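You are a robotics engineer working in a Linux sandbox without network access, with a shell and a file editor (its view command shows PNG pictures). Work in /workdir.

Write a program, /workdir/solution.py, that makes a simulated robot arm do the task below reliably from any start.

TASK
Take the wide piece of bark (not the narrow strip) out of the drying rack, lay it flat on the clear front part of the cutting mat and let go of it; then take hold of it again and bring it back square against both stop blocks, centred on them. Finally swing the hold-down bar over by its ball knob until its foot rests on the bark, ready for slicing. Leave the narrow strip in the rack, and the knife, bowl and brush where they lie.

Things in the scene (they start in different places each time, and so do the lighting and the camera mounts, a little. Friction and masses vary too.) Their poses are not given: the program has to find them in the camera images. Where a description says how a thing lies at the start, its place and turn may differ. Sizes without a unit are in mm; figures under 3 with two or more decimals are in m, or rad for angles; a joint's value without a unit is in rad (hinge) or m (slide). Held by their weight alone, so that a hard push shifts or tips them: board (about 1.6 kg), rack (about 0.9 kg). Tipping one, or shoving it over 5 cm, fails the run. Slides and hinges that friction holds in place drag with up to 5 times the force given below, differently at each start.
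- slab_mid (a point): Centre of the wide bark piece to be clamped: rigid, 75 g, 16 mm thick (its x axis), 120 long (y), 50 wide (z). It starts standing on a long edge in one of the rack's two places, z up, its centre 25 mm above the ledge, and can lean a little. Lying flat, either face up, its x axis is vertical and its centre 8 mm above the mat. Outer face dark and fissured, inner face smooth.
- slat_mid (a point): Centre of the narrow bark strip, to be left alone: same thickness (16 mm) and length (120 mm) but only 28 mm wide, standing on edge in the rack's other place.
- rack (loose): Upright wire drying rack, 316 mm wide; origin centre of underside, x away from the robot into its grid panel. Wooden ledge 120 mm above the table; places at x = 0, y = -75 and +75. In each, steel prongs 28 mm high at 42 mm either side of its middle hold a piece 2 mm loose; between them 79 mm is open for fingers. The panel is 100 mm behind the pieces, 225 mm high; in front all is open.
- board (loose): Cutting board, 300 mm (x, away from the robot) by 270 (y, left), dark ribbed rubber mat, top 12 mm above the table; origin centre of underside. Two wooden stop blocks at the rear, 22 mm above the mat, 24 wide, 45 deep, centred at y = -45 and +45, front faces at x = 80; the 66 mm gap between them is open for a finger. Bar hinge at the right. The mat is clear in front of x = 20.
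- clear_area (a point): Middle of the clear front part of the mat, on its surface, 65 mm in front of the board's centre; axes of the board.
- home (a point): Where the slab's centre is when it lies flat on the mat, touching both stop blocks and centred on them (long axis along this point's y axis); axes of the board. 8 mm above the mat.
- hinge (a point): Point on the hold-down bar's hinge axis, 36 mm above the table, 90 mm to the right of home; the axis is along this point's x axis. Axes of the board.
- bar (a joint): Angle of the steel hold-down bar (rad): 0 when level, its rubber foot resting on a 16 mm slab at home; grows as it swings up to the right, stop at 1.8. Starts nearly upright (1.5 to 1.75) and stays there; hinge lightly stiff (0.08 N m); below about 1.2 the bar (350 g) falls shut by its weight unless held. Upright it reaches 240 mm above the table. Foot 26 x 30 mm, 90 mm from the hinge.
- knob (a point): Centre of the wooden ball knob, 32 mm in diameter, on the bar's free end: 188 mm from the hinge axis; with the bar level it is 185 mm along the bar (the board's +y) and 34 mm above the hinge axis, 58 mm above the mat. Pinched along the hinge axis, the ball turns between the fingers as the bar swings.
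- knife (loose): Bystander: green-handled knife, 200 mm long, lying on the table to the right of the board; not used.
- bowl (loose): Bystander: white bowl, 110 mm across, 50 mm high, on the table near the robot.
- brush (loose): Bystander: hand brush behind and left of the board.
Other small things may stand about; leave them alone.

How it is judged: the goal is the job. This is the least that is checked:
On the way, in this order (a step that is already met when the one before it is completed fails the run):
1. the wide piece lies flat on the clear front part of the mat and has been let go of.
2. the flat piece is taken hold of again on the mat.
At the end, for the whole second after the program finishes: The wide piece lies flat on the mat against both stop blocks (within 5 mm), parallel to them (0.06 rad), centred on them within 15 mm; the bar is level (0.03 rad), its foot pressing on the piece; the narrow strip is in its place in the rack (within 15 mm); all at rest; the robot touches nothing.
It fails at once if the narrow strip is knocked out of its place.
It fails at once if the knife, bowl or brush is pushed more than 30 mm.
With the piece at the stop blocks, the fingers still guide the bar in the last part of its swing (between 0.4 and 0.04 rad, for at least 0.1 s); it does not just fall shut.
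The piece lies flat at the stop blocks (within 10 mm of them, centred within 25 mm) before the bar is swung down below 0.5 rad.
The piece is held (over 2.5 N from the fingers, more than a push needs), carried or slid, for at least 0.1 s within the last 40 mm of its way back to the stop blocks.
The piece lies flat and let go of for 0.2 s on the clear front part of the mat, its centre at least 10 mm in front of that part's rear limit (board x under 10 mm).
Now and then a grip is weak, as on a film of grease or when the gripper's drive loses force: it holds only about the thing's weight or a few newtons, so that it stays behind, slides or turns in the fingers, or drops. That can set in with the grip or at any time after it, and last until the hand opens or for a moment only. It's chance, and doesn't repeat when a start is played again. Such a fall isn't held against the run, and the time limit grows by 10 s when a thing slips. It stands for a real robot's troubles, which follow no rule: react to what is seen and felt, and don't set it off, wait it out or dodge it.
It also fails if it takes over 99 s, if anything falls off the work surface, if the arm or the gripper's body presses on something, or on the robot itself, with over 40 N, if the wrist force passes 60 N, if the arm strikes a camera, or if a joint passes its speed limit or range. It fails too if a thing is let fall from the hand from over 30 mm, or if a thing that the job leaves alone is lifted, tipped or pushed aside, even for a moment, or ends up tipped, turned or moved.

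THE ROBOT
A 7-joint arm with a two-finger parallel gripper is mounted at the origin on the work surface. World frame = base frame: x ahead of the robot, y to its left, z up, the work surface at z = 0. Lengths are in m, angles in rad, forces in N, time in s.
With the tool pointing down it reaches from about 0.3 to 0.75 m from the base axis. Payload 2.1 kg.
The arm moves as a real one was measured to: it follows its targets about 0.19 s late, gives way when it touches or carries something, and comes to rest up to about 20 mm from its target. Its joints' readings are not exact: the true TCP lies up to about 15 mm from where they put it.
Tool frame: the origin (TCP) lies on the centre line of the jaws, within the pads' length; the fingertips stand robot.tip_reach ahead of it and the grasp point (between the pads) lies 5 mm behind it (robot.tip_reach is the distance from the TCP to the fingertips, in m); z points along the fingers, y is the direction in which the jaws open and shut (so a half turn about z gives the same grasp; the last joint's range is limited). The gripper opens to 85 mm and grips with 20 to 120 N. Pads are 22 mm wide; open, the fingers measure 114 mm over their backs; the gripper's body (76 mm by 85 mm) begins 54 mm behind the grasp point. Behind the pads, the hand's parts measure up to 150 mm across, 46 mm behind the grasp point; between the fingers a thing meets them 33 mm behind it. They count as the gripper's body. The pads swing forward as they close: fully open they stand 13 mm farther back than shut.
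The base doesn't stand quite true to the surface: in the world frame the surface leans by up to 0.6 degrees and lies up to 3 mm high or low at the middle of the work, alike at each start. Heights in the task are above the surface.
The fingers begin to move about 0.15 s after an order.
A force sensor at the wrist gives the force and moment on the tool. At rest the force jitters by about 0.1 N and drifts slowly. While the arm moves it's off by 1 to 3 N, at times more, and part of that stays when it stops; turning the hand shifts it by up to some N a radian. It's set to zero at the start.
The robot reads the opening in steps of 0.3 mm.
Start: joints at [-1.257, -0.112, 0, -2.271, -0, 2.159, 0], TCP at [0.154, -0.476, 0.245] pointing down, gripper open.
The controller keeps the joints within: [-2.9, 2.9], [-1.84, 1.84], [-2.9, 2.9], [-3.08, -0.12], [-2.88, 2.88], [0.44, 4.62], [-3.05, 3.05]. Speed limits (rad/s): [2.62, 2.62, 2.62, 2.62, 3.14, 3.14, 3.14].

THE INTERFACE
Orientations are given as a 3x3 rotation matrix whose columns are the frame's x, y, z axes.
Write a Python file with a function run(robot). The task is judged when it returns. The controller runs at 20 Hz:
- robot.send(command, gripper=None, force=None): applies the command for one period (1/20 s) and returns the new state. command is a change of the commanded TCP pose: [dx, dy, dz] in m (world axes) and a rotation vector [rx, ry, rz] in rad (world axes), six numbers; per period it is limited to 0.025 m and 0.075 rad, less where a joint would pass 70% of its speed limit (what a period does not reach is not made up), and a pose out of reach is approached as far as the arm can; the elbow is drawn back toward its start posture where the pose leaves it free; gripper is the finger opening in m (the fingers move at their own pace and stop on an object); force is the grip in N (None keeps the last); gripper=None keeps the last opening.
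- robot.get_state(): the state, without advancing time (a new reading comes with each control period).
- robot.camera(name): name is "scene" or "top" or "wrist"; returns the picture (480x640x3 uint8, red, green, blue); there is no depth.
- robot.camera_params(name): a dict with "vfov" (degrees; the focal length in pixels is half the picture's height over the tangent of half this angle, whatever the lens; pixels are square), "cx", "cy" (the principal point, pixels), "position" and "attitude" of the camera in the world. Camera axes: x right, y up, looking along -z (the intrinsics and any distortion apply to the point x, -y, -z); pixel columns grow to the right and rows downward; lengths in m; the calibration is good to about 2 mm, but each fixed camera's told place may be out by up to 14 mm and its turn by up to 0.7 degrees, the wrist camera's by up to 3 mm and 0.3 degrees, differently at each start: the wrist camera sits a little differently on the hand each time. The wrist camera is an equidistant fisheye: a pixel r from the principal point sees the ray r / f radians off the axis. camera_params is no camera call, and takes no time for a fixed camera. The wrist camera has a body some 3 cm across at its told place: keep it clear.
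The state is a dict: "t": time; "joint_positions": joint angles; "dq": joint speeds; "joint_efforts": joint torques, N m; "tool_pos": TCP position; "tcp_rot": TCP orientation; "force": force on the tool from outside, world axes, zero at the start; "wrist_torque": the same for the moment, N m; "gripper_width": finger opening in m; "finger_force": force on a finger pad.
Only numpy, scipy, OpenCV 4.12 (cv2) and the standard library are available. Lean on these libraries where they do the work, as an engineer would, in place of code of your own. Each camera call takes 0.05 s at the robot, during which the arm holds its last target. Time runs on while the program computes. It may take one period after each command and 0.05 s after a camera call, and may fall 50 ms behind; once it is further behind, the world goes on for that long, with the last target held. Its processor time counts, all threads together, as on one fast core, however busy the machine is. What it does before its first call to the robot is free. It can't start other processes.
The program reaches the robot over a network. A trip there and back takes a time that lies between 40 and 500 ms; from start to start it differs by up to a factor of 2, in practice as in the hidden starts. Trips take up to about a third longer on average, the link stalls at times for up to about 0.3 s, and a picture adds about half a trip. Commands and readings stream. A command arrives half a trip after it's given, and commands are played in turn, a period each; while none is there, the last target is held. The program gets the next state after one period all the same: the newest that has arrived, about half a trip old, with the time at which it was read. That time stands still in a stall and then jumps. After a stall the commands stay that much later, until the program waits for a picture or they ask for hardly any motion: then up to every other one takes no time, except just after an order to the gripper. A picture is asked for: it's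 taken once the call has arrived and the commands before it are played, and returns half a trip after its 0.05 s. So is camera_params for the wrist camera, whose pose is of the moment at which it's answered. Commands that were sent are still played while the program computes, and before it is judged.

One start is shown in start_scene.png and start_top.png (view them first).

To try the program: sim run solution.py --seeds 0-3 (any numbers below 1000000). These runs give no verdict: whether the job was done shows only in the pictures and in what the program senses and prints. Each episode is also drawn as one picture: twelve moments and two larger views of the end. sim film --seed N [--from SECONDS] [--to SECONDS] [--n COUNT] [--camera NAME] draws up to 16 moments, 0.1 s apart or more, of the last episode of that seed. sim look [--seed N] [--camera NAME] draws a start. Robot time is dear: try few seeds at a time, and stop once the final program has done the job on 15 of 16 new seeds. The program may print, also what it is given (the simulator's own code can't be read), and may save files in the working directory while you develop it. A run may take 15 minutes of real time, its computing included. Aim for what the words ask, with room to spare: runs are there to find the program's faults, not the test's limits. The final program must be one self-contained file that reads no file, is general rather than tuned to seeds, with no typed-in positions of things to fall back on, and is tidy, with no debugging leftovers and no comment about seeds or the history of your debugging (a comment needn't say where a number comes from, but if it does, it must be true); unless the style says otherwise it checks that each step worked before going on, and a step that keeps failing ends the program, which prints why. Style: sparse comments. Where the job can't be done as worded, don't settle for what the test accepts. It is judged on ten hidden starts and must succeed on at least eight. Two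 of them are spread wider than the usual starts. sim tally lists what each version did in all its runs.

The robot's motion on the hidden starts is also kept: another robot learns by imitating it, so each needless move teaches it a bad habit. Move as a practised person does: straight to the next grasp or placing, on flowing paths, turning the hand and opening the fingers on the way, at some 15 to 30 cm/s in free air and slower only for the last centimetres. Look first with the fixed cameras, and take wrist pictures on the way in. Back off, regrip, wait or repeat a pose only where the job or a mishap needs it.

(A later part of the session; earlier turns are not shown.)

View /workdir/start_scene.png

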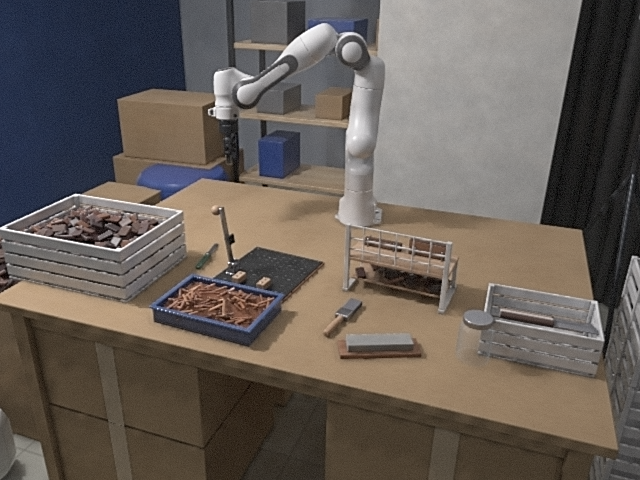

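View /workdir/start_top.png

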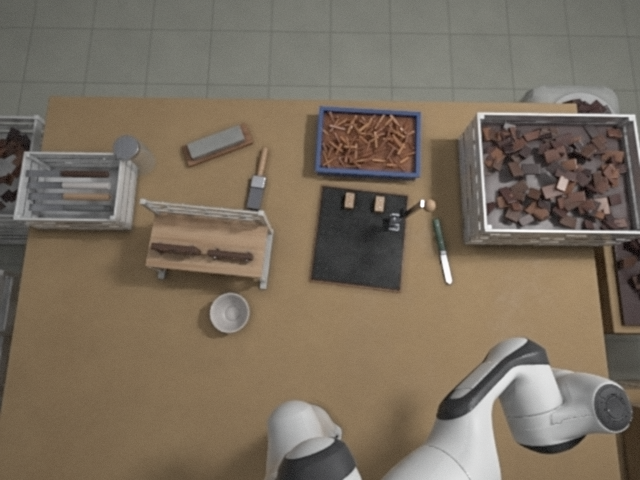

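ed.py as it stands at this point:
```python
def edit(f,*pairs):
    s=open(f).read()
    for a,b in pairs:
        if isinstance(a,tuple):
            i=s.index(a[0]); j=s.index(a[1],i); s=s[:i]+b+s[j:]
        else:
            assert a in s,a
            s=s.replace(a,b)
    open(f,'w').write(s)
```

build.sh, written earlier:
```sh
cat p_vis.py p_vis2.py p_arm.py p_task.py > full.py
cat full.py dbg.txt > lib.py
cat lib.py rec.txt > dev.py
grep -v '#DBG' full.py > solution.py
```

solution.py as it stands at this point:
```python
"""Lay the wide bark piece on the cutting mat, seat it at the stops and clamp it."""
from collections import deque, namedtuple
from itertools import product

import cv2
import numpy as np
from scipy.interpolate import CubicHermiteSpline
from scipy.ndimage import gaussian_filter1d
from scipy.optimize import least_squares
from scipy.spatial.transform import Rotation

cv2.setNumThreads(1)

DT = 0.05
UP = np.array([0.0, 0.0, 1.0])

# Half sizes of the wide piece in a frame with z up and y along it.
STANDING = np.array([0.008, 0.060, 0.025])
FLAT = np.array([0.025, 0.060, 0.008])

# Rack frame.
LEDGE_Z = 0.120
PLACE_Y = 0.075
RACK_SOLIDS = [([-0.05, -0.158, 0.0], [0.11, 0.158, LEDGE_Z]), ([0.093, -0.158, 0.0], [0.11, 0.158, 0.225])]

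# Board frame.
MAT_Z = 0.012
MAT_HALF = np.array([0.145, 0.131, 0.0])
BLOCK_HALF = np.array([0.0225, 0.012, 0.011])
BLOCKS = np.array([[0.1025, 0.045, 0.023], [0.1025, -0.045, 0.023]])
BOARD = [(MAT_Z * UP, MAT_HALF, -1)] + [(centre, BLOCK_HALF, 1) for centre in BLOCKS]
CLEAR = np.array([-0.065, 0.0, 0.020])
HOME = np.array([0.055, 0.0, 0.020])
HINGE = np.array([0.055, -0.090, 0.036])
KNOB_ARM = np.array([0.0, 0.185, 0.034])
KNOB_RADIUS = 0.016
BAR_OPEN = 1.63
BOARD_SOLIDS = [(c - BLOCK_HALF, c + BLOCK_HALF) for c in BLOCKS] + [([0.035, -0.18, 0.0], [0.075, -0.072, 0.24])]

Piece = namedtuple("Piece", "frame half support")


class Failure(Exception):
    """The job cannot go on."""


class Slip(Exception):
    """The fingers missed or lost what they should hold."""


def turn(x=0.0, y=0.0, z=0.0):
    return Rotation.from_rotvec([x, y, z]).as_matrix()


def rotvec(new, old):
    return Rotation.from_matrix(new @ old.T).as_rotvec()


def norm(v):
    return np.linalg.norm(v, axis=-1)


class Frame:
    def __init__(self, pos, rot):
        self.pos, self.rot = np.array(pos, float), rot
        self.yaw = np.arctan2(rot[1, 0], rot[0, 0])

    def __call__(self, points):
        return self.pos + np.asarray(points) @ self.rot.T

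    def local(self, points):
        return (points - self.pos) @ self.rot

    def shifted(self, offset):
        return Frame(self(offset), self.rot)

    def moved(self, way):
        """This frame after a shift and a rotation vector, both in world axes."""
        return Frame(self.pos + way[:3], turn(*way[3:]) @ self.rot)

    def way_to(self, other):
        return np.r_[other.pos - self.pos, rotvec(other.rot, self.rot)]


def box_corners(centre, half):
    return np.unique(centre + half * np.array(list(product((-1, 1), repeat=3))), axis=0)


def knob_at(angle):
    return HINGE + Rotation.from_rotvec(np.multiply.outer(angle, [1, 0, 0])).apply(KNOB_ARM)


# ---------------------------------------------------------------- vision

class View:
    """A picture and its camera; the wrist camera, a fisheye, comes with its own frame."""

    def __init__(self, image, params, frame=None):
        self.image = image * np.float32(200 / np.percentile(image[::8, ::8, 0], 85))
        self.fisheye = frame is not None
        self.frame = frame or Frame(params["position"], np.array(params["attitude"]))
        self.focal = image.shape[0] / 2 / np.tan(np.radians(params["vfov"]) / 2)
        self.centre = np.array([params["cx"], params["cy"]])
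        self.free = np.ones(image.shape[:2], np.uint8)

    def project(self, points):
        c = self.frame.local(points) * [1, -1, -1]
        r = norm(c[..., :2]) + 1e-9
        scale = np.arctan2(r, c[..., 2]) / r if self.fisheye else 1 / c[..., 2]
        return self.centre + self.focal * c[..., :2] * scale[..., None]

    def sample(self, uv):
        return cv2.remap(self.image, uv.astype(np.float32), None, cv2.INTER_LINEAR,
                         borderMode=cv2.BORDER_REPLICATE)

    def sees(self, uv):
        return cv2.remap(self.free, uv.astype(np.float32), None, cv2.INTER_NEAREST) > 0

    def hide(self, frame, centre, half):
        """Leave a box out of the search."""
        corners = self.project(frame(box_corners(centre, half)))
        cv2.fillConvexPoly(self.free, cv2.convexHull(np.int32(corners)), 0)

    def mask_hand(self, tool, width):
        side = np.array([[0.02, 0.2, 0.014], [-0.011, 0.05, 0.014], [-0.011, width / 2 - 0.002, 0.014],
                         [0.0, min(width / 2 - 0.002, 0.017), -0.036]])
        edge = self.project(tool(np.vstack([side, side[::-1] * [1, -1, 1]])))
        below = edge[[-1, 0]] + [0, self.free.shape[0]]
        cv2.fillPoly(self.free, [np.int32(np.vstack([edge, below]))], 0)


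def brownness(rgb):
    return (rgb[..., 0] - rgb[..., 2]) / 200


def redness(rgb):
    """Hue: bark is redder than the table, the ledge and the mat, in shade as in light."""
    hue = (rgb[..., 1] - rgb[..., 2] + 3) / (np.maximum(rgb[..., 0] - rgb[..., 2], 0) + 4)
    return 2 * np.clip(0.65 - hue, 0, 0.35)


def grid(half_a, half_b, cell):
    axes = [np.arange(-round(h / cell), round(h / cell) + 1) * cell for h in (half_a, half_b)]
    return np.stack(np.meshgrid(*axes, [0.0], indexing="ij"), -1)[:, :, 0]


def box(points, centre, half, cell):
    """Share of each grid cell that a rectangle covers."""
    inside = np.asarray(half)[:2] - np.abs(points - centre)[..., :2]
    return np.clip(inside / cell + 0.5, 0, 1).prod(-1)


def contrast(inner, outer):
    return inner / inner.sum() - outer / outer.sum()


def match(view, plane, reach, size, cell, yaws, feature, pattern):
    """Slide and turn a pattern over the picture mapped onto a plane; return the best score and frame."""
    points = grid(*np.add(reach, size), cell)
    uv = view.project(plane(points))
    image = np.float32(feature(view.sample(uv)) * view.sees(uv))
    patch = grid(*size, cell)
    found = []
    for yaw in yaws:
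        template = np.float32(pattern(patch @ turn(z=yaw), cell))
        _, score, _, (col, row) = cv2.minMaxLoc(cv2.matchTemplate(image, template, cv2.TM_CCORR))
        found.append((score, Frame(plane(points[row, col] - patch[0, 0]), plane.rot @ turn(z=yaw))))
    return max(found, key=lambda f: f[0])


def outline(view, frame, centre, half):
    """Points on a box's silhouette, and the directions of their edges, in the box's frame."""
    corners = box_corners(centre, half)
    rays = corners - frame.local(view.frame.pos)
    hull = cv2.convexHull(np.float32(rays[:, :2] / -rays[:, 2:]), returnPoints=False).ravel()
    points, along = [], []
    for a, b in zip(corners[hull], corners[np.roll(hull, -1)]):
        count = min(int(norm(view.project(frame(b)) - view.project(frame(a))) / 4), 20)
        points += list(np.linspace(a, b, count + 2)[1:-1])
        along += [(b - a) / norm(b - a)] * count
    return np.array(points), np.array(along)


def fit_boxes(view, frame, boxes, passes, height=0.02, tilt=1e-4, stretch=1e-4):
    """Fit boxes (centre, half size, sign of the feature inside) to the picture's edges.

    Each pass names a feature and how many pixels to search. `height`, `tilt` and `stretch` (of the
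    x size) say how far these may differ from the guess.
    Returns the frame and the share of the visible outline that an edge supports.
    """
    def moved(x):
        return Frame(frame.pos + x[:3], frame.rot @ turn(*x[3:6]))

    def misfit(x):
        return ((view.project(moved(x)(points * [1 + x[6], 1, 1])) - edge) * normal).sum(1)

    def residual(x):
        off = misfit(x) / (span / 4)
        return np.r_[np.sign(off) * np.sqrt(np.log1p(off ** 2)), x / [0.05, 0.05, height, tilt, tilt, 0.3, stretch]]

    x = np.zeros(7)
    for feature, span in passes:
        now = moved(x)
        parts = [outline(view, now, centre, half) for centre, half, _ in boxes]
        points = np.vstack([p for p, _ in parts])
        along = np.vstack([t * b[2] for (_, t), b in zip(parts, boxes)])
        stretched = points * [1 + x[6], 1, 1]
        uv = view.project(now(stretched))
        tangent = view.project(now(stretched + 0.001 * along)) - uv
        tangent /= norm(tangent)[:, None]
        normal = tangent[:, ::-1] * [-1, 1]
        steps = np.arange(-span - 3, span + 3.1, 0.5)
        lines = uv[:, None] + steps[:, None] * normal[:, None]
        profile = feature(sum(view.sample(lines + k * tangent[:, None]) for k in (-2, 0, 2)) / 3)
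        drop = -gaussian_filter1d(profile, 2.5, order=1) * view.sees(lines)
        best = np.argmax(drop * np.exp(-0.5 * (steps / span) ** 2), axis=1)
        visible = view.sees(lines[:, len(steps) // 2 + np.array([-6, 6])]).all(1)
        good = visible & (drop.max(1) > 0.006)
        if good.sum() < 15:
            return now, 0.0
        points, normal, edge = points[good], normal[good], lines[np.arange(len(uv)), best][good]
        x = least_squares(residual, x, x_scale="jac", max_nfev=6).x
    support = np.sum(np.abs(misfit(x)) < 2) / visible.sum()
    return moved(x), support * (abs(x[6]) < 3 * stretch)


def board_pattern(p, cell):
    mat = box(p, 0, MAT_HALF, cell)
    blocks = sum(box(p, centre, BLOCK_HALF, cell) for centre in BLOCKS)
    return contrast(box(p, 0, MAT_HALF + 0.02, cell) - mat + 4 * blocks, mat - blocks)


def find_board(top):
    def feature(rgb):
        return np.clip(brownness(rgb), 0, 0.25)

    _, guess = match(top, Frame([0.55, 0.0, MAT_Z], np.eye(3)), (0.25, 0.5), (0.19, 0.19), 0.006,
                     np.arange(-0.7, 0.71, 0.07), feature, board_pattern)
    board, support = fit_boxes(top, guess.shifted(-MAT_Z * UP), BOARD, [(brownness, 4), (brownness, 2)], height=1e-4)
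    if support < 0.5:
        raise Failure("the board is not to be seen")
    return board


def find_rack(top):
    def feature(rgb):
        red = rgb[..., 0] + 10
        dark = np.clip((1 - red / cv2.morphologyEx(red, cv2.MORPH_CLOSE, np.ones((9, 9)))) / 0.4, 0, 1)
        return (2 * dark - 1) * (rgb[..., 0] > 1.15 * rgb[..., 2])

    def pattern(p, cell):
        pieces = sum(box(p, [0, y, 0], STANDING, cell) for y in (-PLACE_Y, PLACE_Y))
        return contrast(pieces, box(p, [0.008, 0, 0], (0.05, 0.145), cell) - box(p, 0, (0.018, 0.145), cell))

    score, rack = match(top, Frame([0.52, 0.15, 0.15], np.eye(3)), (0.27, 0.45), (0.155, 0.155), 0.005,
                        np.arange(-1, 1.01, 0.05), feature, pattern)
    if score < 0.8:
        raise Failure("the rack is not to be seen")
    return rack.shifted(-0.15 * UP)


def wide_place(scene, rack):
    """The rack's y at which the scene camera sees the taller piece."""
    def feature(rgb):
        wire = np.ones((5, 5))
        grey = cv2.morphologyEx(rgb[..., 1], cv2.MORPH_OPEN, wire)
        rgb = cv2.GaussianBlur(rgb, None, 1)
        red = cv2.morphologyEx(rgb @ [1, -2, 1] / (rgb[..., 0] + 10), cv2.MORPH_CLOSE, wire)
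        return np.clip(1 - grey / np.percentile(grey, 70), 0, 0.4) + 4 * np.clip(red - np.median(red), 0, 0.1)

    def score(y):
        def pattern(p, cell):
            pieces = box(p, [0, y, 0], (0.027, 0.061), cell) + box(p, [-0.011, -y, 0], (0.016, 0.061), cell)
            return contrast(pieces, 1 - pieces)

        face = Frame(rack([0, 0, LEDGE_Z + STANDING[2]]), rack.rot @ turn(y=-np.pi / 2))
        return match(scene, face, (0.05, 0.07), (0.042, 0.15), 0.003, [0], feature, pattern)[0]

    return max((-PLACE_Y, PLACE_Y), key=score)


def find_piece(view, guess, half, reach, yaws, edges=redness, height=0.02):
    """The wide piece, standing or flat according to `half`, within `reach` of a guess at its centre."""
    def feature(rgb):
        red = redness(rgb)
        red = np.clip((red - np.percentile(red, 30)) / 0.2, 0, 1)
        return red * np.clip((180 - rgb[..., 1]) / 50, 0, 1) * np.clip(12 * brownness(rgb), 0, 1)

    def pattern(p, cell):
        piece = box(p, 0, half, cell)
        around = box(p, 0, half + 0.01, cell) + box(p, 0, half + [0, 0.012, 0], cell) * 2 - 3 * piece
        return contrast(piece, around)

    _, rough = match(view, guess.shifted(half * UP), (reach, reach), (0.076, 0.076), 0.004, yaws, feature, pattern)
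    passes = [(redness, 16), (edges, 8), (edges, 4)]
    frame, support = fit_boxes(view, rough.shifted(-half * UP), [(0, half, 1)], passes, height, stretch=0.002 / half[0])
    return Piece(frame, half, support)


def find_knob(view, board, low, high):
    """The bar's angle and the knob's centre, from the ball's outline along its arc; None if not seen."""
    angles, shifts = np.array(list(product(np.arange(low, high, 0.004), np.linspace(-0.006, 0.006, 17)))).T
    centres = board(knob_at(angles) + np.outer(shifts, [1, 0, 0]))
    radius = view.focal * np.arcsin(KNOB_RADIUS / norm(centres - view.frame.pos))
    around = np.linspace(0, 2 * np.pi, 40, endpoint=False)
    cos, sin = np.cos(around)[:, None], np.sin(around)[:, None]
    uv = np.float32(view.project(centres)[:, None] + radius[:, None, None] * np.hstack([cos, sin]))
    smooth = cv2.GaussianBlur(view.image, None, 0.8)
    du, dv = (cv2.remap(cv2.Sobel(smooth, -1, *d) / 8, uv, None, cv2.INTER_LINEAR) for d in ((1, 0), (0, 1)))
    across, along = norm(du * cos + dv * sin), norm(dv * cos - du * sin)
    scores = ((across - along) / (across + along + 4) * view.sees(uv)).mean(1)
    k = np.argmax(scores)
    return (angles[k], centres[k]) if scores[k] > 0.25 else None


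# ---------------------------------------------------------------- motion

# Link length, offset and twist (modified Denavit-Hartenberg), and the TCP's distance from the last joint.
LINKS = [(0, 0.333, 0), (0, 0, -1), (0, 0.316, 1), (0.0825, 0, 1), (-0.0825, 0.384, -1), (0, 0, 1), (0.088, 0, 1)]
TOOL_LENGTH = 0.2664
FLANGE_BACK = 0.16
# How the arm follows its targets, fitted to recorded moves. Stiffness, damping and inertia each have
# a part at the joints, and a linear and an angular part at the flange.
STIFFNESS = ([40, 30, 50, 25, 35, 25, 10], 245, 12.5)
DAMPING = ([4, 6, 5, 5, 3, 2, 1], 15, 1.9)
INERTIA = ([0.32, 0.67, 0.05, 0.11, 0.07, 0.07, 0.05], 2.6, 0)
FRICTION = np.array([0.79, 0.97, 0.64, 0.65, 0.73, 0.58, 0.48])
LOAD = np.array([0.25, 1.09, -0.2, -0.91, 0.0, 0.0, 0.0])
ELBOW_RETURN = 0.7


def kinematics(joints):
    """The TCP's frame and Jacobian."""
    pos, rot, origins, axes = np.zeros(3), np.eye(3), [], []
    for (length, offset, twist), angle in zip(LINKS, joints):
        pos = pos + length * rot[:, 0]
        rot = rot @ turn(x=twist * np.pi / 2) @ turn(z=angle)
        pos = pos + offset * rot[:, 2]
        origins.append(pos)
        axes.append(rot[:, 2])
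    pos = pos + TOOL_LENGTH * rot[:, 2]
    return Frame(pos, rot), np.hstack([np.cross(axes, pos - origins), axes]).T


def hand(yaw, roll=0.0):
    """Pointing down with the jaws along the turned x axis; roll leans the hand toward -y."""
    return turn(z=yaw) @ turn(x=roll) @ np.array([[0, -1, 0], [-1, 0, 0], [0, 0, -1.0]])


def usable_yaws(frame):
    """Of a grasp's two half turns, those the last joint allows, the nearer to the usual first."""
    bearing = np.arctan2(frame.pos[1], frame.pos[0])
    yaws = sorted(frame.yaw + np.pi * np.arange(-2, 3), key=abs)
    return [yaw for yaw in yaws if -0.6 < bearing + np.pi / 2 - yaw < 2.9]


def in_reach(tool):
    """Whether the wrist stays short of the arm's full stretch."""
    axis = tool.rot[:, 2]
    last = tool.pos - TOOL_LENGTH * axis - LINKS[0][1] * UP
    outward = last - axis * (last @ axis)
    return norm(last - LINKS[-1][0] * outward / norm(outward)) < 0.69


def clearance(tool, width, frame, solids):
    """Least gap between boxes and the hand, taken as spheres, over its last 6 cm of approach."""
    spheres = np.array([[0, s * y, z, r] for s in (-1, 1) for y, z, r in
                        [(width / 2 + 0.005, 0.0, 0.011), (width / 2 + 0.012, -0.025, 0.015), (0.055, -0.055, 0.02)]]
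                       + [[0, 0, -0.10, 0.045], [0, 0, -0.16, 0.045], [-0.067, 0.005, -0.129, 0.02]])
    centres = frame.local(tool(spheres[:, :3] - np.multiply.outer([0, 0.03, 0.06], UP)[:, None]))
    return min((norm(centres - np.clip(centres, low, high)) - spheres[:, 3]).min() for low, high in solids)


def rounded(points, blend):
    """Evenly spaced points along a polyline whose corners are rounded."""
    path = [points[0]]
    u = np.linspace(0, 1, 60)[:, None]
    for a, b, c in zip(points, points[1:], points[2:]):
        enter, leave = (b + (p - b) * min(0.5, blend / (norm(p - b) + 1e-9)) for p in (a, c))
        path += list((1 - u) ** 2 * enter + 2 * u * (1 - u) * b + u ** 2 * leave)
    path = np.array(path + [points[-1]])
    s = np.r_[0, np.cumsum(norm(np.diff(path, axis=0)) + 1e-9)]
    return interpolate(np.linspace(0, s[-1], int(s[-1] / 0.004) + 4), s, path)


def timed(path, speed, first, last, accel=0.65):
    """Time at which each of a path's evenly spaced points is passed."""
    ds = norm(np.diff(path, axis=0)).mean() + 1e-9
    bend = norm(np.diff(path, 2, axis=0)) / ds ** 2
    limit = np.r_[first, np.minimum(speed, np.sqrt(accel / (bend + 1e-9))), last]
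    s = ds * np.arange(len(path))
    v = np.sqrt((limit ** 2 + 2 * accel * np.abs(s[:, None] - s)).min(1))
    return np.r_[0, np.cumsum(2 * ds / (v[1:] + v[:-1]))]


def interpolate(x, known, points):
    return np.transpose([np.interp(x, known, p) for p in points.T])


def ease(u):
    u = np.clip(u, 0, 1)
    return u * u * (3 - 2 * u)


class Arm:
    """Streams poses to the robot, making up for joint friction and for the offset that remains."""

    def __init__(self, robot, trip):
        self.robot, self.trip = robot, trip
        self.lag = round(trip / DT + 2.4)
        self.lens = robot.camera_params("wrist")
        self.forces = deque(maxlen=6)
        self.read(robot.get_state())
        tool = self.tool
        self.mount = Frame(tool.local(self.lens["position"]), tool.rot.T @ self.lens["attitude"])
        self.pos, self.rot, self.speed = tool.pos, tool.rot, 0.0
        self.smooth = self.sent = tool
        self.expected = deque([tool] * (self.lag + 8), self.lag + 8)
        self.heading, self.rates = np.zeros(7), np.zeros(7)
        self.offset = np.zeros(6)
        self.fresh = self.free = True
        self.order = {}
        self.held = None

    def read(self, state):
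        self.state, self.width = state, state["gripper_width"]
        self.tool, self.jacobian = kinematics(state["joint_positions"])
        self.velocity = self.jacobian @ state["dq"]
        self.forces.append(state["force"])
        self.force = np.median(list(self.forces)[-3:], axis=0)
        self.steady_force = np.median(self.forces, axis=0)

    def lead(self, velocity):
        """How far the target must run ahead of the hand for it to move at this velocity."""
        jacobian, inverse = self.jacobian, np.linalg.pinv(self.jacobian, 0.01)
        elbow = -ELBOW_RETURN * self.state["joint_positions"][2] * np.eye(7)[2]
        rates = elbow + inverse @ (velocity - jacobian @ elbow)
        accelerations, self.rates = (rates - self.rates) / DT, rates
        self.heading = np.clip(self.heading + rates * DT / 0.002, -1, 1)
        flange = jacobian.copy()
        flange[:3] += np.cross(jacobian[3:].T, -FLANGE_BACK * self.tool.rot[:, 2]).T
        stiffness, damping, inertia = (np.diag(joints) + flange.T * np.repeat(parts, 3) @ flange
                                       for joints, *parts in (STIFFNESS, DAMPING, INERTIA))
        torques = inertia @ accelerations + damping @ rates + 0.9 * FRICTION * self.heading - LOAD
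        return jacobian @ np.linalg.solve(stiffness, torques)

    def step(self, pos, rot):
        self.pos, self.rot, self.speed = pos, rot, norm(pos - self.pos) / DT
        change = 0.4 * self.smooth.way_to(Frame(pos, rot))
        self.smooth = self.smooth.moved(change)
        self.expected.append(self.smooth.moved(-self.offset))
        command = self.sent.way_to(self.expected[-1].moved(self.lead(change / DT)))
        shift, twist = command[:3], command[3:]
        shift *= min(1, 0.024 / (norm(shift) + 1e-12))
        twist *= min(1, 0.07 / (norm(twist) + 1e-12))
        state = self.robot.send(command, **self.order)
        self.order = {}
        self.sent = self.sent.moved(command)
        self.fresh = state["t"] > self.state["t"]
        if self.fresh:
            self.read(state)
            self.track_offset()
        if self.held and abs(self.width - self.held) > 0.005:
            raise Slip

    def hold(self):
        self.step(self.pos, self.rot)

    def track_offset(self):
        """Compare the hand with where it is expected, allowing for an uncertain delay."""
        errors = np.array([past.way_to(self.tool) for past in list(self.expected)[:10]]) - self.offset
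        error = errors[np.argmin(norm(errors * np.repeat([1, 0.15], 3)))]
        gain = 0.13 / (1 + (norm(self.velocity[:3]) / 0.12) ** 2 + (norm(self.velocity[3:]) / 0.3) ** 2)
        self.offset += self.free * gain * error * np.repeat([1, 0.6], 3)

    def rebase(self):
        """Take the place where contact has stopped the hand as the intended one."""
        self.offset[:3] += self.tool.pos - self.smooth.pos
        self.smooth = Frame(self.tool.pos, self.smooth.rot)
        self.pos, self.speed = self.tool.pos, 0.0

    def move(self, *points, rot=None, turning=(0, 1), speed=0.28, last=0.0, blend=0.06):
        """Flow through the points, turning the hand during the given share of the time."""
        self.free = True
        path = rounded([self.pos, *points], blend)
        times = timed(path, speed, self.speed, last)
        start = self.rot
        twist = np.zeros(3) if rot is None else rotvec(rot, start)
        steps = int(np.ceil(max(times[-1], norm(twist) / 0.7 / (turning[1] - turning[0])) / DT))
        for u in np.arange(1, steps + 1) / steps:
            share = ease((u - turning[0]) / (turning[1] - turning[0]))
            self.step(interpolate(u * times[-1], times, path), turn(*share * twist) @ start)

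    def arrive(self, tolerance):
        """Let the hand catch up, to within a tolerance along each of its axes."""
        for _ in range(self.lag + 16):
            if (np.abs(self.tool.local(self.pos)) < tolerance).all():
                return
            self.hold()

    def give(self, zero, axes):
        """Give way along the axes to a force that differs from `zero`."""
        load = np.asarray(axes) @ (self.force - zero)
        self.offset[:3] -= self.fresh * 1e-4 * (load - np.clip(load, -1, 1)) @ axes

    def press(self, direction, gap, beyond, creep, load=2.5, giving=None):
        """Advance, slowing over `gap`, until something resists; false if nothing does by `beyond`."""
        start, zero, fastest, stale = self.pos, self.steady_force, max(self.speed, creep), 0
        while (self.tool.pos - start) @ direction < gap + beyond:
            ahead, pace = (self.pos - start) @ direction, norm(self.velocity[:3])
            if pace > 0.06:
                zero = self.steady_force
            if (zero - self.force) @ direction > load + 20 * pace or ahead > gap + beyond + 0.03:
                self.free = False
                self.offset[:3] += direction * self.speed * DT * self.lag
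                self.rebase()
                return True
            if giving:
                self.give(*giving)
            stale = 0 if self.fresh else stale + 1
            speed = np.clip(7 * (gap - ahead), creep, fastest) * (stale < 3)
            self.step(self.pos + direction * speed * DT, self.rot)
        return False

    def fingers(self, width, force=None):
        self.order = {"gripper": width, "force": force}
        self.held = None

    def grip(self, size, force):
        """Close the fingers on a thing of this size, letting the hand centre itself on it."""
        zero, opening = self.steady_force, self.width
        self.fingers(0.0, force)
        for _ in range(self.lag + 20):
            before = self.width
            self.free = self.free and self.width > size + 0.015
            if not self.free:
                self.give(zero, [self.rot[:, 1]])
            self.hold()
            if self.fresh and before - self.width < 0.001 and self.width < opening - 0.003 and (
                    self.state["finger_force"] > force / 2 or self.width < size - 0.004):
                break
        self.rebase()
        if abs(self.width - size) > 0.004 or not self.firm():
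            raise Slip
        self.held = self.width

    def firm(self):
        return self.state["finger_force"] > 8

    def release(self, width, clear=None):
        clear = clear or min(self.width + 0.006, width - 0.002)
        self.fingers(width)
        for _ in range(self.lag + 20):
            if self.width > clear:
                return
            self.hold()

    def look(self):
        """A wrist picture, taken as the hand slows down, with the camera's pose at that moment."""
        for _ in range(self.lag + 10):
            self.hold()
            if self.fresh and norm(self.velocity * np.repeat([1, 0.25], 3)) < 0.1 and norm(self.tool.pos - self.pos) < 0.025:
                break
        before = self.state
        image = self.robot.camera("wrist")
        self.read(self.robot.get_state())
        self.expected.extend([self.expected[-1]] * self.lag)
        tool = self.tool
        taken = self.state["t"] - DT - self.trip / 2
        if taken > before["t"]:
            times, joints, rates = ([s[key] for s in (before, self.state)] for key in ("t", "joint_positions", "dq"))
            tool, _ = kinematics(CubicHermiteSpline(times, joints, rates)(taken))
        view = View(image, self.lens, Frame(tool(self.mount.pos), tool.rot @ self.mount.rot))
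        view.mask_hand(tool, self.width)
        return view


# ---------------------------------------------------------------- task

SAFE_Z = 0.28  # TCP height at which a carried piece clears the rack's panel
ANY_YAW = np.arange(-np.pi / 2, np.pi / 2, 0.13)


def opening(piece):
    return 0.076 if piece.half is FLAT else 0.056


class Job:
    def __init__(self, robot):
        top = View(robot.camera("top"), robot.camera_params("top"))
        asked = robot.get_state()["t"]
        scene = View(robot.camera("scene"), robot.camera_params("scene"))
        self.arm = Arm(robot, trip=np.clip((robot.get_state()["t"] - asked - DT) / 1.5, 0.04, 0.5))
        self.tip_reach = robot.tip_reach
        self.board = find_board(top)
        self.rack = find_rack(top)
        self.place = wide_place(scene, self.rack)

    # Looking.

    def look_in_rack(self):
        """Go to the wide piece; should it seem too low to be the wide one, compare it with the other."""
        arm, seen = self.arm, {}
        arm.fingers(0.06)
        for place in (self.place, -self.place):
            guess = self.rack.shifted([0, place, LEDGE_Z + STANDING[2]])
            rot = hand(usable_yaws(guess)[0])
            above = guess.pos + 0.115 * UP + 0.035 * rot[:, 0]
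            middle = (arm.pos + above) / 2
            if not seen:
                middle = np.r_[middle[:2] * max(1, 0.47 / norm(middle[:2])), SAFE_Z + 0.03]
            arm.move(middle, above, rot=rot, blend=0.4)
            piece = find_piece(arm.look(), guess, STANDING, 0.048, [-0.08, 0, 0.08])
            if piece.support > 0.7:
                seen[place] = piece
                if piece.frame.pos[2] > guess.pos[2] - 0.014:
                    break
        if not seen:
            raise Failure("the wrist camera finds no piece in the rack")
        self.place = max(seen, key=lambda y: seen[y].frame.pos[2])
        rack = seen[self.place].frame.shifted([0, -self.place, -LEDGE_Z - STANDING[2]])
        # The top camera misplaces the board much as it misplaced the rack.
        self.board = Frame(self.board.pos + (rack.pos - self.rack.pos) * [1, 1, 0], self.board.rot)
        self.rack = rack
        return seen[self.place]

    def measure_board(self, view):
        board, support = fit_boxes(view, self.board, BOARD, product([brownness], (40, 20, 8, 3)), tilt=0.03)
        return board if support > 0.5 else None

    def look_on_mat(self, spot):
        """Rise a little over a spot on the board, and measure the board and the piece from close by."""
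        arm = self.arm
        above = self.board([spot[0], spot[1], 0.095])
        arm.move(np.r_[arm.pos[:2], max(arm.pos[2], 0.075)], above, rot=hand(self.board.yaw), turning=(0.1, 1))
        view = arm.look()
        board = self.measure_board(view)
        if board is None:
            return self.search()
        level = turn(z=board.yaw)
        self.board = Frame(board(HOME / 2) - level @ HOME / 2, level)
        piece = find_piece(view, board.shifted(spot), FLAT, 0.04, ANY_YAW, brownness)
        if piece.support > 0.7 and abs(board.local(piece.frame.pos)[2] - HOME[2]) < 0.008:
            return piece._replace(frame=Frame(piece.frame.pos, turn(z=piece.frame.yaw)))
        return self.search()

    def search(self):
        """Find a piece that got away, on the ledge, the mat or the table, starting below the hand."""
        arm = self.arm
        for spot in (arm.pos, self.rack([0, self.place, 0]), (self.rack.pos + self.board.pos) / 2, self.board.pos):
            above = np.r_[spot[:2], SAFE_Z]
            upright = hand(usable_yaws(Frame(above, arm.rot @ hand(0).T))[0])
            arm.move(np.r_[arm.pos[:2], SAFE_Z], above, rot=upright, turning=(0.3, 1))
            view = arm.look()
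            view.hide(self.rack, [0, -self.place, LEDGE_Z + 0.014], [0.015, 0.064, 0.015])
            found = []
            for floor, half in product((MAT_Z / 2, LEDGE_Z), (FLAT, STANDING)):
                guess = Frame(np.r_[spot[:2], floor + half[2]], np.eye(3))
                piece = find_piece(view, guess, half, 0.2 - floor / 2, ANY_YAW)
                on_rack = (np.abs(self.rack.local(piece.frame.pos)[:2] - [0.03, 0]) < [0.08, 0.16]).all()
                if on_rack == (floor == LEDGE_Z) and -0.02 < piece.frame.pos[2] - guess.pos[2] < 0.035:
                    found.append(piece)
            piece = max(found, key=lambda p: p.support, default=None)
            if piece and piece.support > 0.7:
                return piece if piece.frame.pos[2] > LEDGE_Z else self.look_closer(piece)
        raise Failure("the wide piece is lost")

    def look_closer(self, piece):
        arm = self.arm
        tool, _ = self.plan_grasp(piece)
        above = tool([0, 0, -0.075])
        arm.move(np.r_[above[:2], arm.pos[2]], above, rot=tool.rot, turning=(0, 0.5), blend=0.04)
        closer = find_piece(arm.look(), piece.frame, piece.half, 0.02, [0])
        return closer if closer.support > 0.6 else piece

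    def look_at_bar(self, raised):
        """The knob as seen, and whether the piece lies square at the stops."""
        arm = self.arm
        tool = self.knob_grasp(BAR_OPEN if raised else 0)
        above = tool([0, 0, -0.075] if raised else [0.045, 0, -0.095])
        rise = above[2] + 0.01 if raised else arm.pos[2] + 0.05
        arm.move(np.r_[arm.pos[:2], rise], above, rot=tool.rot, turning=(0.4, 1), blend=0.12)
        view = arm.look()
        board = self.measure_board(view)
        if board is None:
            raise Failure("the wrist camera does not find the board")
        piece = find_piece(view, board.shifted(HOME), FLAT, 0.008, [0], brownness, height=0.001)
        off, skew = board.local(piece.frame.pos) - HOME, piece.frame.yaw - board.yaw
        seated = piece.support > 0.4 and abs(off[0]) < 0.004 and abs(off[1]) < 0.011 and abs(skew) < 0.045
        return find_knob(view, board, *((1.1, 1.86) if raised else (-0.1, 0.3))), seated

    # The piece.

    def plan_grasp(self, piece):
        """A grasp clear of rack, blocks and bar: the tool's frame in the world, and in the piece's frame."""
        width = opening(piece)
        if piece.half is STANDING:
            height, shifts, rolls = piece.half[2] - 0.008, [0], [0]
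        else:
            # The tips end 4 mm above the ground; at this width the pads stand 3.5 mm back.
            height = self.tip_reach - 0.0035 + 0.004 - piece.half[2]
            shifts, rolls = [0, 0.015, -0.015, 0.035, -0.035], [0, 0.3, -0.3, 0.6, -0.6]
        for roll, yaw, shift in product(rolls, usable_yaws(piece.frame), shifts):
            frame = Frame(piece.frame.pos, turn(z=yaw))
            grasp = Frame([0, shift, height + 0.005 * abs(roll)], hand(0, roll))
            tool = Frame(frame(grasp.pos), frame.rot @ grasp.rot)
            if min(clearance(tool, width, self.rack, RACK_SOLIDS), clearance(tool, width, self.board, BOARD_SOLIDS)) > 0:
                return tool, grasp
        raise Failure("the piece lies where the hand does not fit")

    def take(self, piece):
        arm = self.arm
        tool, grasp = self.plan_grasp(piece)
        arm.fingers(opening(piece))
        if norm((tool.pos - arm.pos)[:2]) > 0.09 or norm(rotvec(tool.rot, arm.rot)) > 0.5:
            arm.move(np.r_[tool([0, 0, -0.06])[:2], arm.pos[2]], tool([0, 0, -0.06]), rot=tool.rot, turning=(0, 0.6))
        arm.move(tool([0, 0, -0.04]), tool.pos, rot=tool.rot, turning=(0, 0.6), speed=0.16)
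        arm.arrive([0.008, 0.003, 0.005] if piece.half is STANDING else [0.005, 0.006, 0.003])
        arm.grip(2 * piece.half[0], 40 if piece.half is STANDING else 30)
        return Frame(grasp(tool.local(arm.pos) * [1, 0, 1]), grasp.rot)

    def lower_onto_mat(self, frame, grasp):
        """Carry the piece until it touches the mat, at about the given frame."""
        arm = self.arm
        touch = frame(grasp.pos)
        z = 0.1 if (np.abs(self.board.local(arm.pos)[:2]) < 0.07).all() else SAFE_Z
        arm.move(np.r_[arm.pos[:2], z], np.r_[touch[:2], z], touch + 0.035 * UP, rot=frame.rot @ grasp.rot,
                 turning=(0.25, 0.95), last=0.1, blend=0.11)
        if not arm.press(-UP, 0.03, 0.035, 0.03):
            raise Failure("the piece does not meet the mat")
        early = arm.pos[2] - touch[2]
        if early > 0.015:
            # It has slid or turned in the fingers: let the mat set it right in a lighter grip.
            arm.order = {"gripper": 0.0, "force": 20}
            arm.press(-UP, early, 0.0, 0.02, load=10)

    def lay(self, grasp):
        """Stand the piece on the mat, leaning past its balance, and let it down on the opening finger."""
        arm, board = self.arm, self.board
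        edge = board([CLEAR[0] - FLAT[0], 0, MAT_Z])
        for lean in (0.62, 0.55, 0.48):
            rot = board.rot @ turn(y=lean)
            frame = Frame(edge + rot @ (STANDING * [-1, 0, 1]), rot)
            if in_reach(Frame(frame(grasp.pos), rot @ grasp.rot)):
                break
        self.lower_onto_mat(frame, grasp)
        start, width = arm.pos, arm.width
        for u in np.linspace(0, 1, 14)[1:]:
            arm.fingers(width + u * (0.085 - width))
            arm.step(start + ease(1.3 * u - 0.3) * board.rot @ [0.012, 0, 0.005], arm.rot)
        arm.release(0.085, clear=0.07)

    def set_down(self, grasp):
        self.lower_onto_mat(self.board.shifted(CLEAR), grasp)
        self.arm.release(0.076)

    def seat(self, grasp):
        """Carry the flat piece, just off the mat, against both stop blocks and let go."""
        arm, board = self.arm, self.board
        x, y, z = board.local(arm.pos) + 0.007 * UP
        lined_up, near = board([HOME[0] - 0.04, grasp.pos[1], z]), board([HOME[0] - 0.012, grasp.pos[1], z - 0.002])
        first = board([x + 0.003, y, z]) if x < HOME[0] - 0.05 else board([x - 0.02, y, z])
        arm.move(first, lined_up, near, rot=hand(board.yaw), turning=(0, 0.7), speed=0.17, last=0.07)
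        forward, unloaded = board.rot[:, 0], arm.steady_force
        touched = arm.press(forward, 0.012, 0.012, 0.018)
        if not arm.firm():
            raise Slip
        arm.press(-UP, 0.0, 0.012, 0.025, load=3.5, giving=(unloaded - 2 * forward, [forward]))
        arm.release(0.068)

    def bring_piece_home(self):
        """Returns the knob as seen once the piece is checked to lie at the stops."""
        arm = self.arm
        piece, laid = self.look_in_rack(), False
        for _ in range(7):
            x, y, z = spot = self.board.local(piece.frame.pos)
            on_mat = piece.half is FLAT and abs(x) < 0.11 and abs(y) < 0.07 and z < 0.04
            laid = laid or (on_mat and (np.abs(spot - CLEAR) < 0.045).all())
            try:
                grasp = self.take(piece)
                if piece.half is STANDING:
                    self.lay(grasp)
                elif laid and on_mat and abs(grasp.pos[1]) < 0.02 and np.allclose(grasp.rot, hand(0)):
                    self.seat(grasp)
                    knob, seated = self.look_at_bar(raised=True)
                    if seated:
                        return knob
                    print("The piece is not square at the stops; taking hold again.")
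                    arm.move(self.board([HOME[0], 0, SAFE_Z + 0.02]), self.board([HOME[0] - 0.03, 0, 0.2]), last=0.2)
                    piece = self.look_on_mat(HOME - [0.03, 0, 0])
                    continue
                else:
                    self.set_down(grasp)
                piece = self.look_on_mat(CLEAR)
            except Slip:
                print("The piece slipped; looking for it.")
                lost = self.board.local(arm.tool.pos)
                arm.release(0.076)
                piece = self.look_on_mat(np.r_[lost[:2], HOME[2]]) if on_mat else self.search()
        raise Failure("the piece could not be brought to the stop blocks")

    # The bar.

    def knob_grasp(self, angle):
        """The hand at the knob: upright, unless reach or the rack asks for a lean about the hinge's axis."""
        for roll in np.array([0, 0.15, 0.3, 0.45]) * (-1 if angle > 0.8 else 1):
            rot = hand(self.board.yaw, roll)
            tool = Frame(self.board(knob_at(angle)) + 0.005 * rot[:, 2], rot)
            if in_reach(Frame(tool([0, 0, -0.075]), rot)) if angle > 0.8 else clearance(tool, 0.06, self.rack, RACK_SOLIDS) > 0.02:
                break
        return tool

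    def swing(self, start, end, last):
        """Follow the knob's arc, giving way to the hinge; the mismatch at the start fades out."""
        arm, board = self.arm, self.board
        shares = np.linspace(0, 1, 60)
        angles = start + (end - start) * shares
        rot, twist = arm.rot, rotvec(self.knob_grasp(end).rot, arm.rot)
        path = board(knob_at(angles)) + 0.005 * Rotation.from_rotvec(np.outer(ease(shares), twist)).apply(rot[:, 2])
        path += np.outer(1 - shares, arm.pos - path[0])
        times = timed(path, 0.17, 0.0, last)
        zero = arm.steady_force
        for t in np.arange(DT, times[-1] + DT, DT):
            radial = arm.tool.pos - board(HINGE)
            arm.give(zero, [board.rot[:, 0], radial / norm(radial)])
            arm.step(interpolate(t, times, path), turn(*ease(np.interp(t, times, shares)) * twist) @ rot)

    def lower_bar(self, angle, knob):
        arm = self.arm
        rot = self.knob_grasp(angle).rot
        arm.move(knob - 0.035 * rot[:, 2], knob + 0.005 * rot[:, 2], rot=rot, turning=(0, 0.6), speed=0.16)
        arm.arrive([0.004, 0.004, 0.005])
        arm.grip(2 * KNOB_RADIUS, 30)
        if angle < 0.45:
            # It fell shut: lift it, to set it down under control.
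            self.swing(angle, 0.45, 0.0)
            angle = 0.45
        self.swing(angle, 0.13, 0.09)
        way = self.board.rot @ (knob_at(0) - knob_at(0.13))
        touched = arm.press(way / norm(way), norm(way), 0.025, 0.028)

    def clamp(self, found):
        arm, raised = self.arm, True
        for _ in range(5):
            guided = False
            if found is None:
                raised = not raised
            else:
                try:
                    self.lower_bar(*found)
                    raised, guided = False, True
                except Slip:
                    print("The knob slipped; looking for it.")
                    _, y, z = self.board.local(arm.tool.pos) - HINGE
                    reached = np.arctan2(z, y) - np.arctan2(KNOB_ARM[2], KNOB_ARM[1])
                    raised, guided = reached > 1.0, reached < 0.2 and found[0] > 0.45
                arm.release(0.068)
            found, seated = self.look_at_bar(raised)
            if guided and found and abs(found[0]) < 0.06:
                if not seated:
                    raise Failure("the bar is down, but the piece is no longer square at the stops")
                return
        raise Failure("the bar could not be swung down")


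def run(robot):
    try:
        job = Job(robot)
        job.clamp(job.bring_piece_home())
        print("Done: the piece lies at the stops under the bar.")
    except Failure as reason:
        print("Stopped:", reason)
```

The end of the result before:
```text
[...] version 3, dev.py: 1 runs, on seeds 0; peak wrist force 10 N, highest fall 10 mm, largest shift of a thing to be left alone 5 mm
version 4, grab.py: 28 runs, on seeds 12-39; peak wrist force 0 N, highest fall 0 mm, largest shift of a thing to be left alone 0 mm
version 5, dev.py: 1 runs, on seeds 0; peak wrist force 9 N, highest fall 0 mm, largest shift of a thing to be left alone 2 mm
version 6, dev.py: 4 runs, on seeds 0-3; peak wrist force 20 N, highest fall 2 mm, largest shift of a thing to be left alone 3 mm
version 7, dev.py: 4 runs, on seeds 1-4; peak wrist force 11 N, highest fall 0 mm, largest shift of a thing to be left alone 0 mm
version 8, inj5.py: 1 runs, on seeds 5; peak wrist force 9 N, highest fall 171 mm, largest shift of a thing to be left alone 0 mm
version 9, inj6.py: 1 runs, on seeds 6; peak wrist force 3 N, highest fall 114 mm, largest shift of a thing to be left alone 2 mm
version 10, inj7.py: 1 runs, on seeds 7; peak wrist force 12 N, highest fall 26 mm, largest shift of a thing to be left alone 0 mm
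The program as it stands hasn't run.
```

```bash
cd /workdir && cat > e1.py <<'E'
from ed import edit
edit('p_vis2.py',("(180 - rgb[..., 1]) / 50","(200 - rgb[..., 1]) / 50"))
edit('p_task.py',
("""        if not arm.firm():
            raise Slip
        arm.press(-UP""","""        if not (touched and arm.firm()):
            raise Slip
        arm.press(-UP"""),
("""        touched = arm.press(way / norm(way), norm(way), 0.025, 0.028)
        log('shut',touched,""","""        if not arm.press(way / norm(way), norm(way), 0.025, 0.028):
            raise Slip
        log('shut',"""),
("reached < 0.2 and","reached < 0.15 and"),
("""            if in_reach(Frame(tool([0, 0, -0.075]), rot)) if angle > 0.8 else clearance(tool, 0.06, self.rack, RACK_SOLIDS) > 0.02:
                break
""","""            if raised and in_reach(tool.shifted([0, 0, -0.075])):
                break
            if not raised and clearance(tool, 0.06, self.rack, RACK_SOLIDS) > 0.02:
                break
"""),
("""        for roll in np.array([0, 0.15, 0.3, 0.45]) * (-1 if angle > 0.8 else 1):""","""        raised = angle > 0.8
        for roll in np.array([0, 0.15, 0.3, 0.45]) * (-1 if raised else 1):"""),
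("""            if min(clearance(tool, width, self.rack, RACK_SOLIDS), clearance(tool, width, self.board, BOARD_SOLIDS)) > 0:""",
"""            if all(clearance(tool, width, *body) > 0 for body in ((self.rack, RACK_SOLIDS), (self.board, BOARD_SOLIDS))):"""),
)
edit('p_arm.py',("""            if self.fresh and norm(self.velocity * np.repeat([1, 0.25], 3)) < 0.1 and norm(self.tool.pos - self.pos) < 0.025:
""","""            slow = norm(self.velocity * np.repeat([1, 0.25], 3)) < 0.1
            if self.fresh and slow and norm(self.tool.pos - self.pos) < 0.025:
"""))
E
python3 e1.py; sh build.sh; awk 'length>120{print FILENAME": "FNR": "length}' solution.py
inj(){ (cat dev.py inj.txt; echo "INJ=$2") > inj$1.py; sim run inj$1.py --seeds $1 | grep -v ' look '; }
inj 26 "[(3,32)]"; inj 29 "[(3,19)]"
```

```text
solution.py: 708: 121
seed 26: ran (34.58 s, 0.33 s of it while the program computed)
  peaks (forces smoothed over 0.04 s; joint_speed as a share of its limit): {'wrist_N': 10.31, 'joint_speed': 0.33}
  printed:
    0.00 side 0.324 0.1493
    0.00 board [ 0.3914 -0.2334 -0.    ] 0.0525 rack [0.455 0.31  0.   ] 0.35 -0.075 trip 0.1
    4.08 piece 0.008 redness 0.145 [0.5001 0.2255 0.1424] 0.3369 1.0 0.6833
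    6.14 grip 0.0153 39.1128 [-0.0371  0.2405  0.1049] [-0.      0.0012 -0.0002]
    10.40 touch [ 0.0004 -0.0012 -0.0017] [-0.6923 -0.4655  5.3249] [-0.7857 -0.4588 -0.1043]
    12.59 board [ 0.4122 -0.2515  0.0043] [-0.0251  0.0011  0.069 ] 0.8842
    12.59 piece 0.025 brownness 0.0244 [ 0.3489 -0.2453  0.0203] 0.059 0.9125 0.8202
    12.59 rel [-0.0628  0.0102  0.0161] [-0.0628  0.0103  0.016 ]
    14.51 grip 0.0491 32.1261 [-0.4539  0.9555  0.3057] [-0.0005 -0.0013  0.0013]
    16.01 stops True [ 0.0557 -0.0001  0.0278] [-2.5831 -0.1145  1.5885] [-0.0192 -0.311  -0.1537] -0.0027
    16.54 down [ 0.0557 -0.0002  0.0276] [-3.3903  0.3887  4.5188] [-0.3409 -0.0672 -0.2869]
    19.02 board [ 0.406  -0.2611  0.0007] [-0.0308  0.0091  0.0552] 0.9752
    19.02 piece 0.025 brownness 0.0202 [ 0.4609 -0.2559  0.0196] 0.0312 0.8387 0.7403
    19.02 rel [-0.0001  0.0015 -0.0005] -0.0239
    19.02 knob 1.704 -0.0023 [ 0.4687 -0.3995  0.2195] 0.4711 0.2095
    20.97 grip 0.0301 29.4391 [0.0792 0.0433 2.1076] [-0.0014  0.0014  0.0002]
    INJECT [ 0.467  -0.3278  0.2238]
    The knob slipped; looking for it.
    24.02 board [ 0.4057 -0.2612  0.0011] [-0.0318  0.0045  0.0507] 0.9835
    24.02 piece 0.025 brownness 0.0208 [ 0.4607 -0.2565  0.0201] 0.0401 0.5484 0.5313
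    24.02 rel [ 0.0001  0.0013 -0.0006] -0.0105
    24.02 knob 1.332 0.0023 [ 0.4677 -0.3303  0.227 ] 0.2049 0.1922
    26.14 board [ 0.4123 -0.2548  0.0054] [-0.0414  0.0061  0.0566] 0.9823
    26.14 piece 0.025 brownness 0.025 [ 0.4663 -0.2507  0.0219] 0.0517 0.8714 0.761
    26.14 rel [-0.001   0.0004 -0.003 ] -0.0048
    26.14 knob 0.112 0.0023 [ 0.4648 -0.158   0.0916] 0.1555 0.1183
    28.32 board [ 0.4054 -0.2613  0.0008] [-0.031   0.0091  0.0514] 0.9835
    28.32 piece 0.025 brownness 0.0202 [ 0.4602 -0.2569  0.0196] 0.0407 0.5484 0.5221
    28.32 rel [-0.0003  0.0011 -0.0005] -0.0106
    28.32 knob 1.348 0.006 [ 0.4724 -0.3334  0.2265] 0.2109 0.1981
    30.57 board [ 0.4119 -0.2553  0.0055] [-0.0437 -0.0013  0.0569] 0.9903
    30.57 piece 0.025 brownness 0.0255 [ 0.4663 -0.2508  0.0224] 0.046 0.8571 0.7801
    30.57 rel [-0.0005  0.0006 -0.003 ] -0.0109
    30.57 knob 0.112 -0.0053 [ 0.4563 -0.1587  0.0919] 0.1491 0.1412
    32.83 board [ 0.4053 -0.2619  0.0014] [-0.0287  0.0039  0.0506] 0.9835
    32.83 piece 0.025 brownness 0.0211 [ 0.4599 -0.2575  0.0204] 0.0416 0.5645 0.5287
    32.83 rel [-0.0003  0.0011 -0.0007] -0.0089
    32.83 knob 1.356 0.0045 [ 0.4697 -0.3361  0.2274] 0.2103 0.193
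    Stopped: the bar could not be swung down
    saved data/r014.pkl
seed 26 drawn, picture: /workdir/pics/film_55_26.png
1 run
seed 29: ran (31.44 s, 0.2 s of it while the program computed)
  peaks (forces smoothed over 0.04 s; joint_speed as a share of its limit): {'wrist_N': 11.64, 'joint_speed': 0.42}
  printed:
    0.00 side 0.2659 0.4282
    0.00 board [ 0.5029 -0.1551 -0.    ] -0.0634 rack [0.41 0.22 0.  ] -0.55 0.075 trip 0.1111
    4.26 piece 0.008 redness 0.145 [0.4677 0.2846 0.1421] -0.566 0.9833 0.6676
    6.47 grip 0.0153 40.0934 [ 0.0513 -0.1785  0.2455] [ 0.0013 -0.0007 -0.0004]
    10.52 touch [-0.     -0.0012 -0.0007] [-1.3622 -1.2005  2.6669] [-1.885  -1.1847 -2.3353]
    12.80 board [ 0.5104 -0.1661  0.0063] [-0.0156 -0.0114 -0.0576] 0.8936
    12.80 piece 0.025 brownness 0.0256 [ 0.4602 -0.1449  0.0224] -0.0658 0.975 0.8391
    12.80 rel [-0.0511  0.018   0.0169] [-0.0512  0.0181  0.0157]
    14.71 grip 0.0491 32.3345 [-1.4275  0.1416  0.977 ] [ 0.0001 -0.0024  0.0011]
    16.08 stops True [ 0.0533 -0.0014  0.0253] [-1.6488 -2.0381 -0.5486] [ 0.9362 -2.0802 -0.8555] 0.0023
    16.63 down [ 0.0533 -0.0014  0.0254] [-3.6484 -2.0202  3.2961] [ 0.2888 -2.0035 -0.9297]
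    19.12 board [ 0.5044 -0.1769  0.001 ] [-0.0306  0.0024 -0.0722] 0.9754
    19.12 piece 0.025 brownness 0.0209 [ 0.5589 -0.1789  0.0203] -0.0885 0.8548 0.7449
    19.12 rel [-0.0005  0.0013 -0.0005] -0.0163
    19.12 knob 1.528 -0.003 [ 0.5486 -0.2895  0.2266] 0.4489 0.2561
    21.07 grip 0.0301 29.3706 [-1.9824  0.5344  3.3034] [ 0.0003  0.001  -0.0001]
    INJECT [ 0.5497 -0.2893  0.2216]
    The knob slipped; looking for it.
    23.25 board [ 0.5041 -0.1769  0.0007] [-0.0277 -0.0017 -0.073 ] 0.9426
    23.25 piece 0.025 brownness 0.0209 [ 0.559  -0.1793  0.0203] -0.0866 0.871 0.7506
    23.25 rel [-0.      0.0011 -0.0005] -0.0136
    23.25 knob 1.436 -0.0015 [ 0.5501 -0.2731  0.2274] 0.5479 0.2799
    25.43 grip 0.0301 29.3478 [-1.3812  0.4224  3.9709] [0.0004 0.001  0.0009]
    28.28 shut [ 0.0001  0.0024 -0.0084] [-2.9372 -1.2137  9.0297] [ 1.0418 -1.0347  0.8477] [ 0.0019  0.      0.0049 -0.0054  0.0019  0.0022]
    29.73 board [ 0.5105 -0.1707  0.0065] [-0.0394 -0.0088 -0.0648] 0.963
    29.73 piece 0.025 brownness 0.027 [ 0.5646 -0.1731  0.027 ] -0.0768 0.7241 0.4044
    29.73 rel [-0.0006  0.0004  0.    ] -0.0121
    29.73 knob 0.008 -0.0015 [ 0.5695 -0.0769  0.0747] 0.7784 0.5035
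    Done: the piece lies at the stops under the bar.
    saved data/r015.pkl
seed 29 drawn, picture: /workdir/pics/film_56_29.png
1 run
```

View /workdir/pics/film_55_26.png

```bash
cd /workdir && cat sh.py; python3 sh.py 14:2,3,4
```

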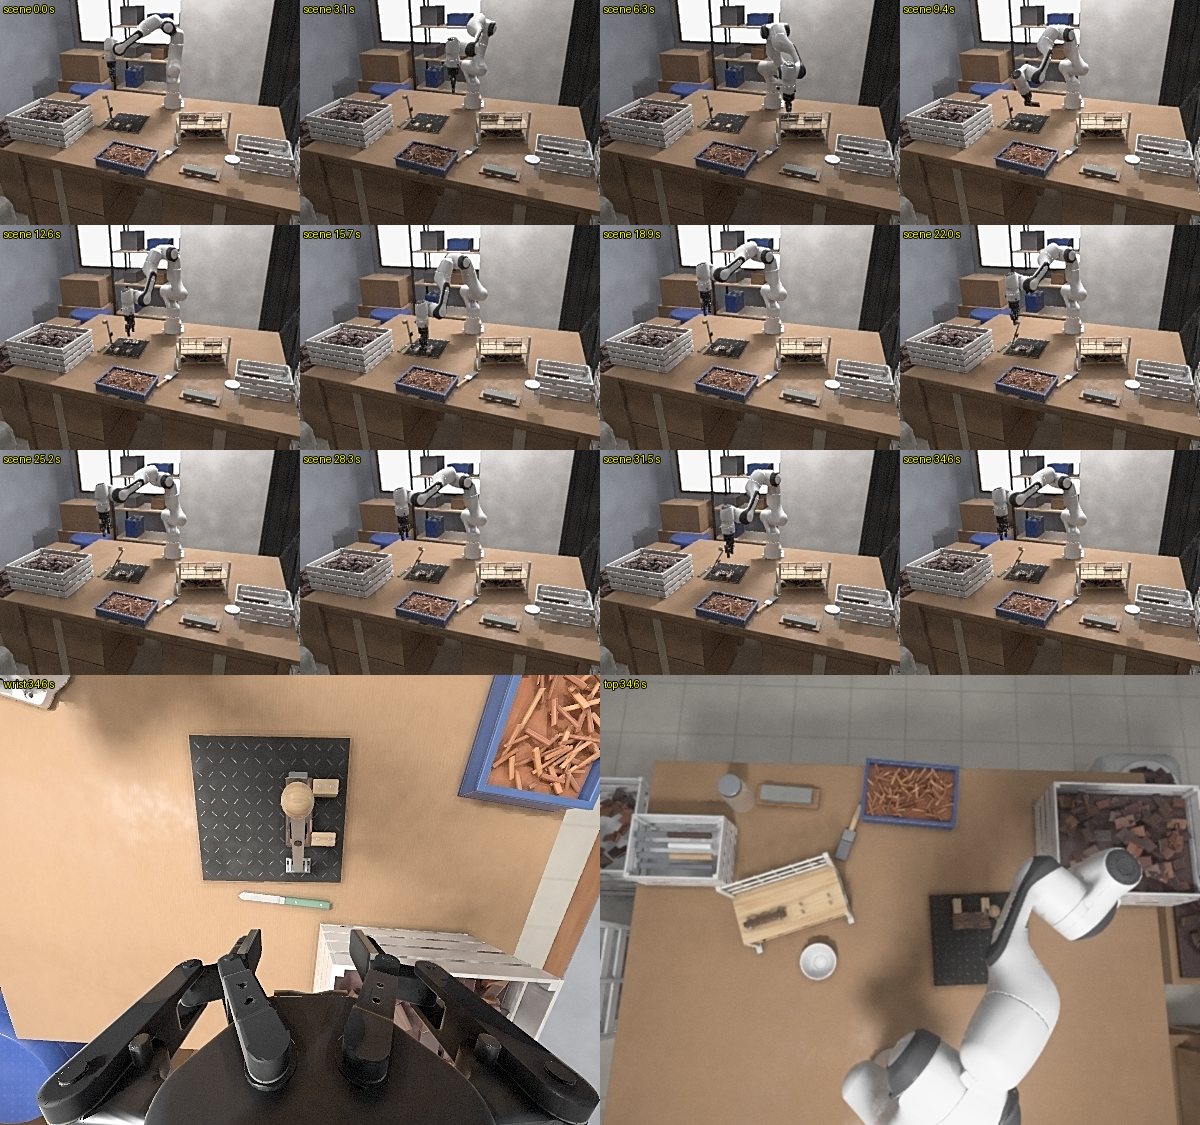

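```text
import sys,pickle
from lib import *
from dv import draw
def gg(ims,c):
    while len(ims)%c: ims.append(np.zeros_like(ims[0]))
    return np.vstack([np.hstack(ims[i:i+c]) for i in range(0,len(ims),c)])[:,:,::-1]
def views(n):
  d=pickle.load(open('data/r%03d.pkl'%int(n),'rb')); G=[]
  for im,p,r,f,c,fe,free,fp,fr,b in d['dbg']['show']:
    if im is not None:
        v=View(im,dict(vfov=60,cx=0,cy=0),Frame(p,r)); v.image=im.astype('f4'); v.focal,v.centre,v.fisheye=f,c,fe; v.mask=free; G.append((v,[]))
    G[-1][1].append((Frame(fp,fr),b))
  return G
if __name__=='__main__':
  ims=[]
  for a in sys.argv[1:]:
    n,_,k=a.partition(':'); G=views(n); G=[G[int(i)] for i in k.split(',')] if k else G
    ims+=[cv2.resize(draw(v,it),(640,480),interpolation=cv2.INTER_AREA)[:430,70:570] for v,it in G]
  cv2.imwrite('pics/z.png',gg(ims,4))
```

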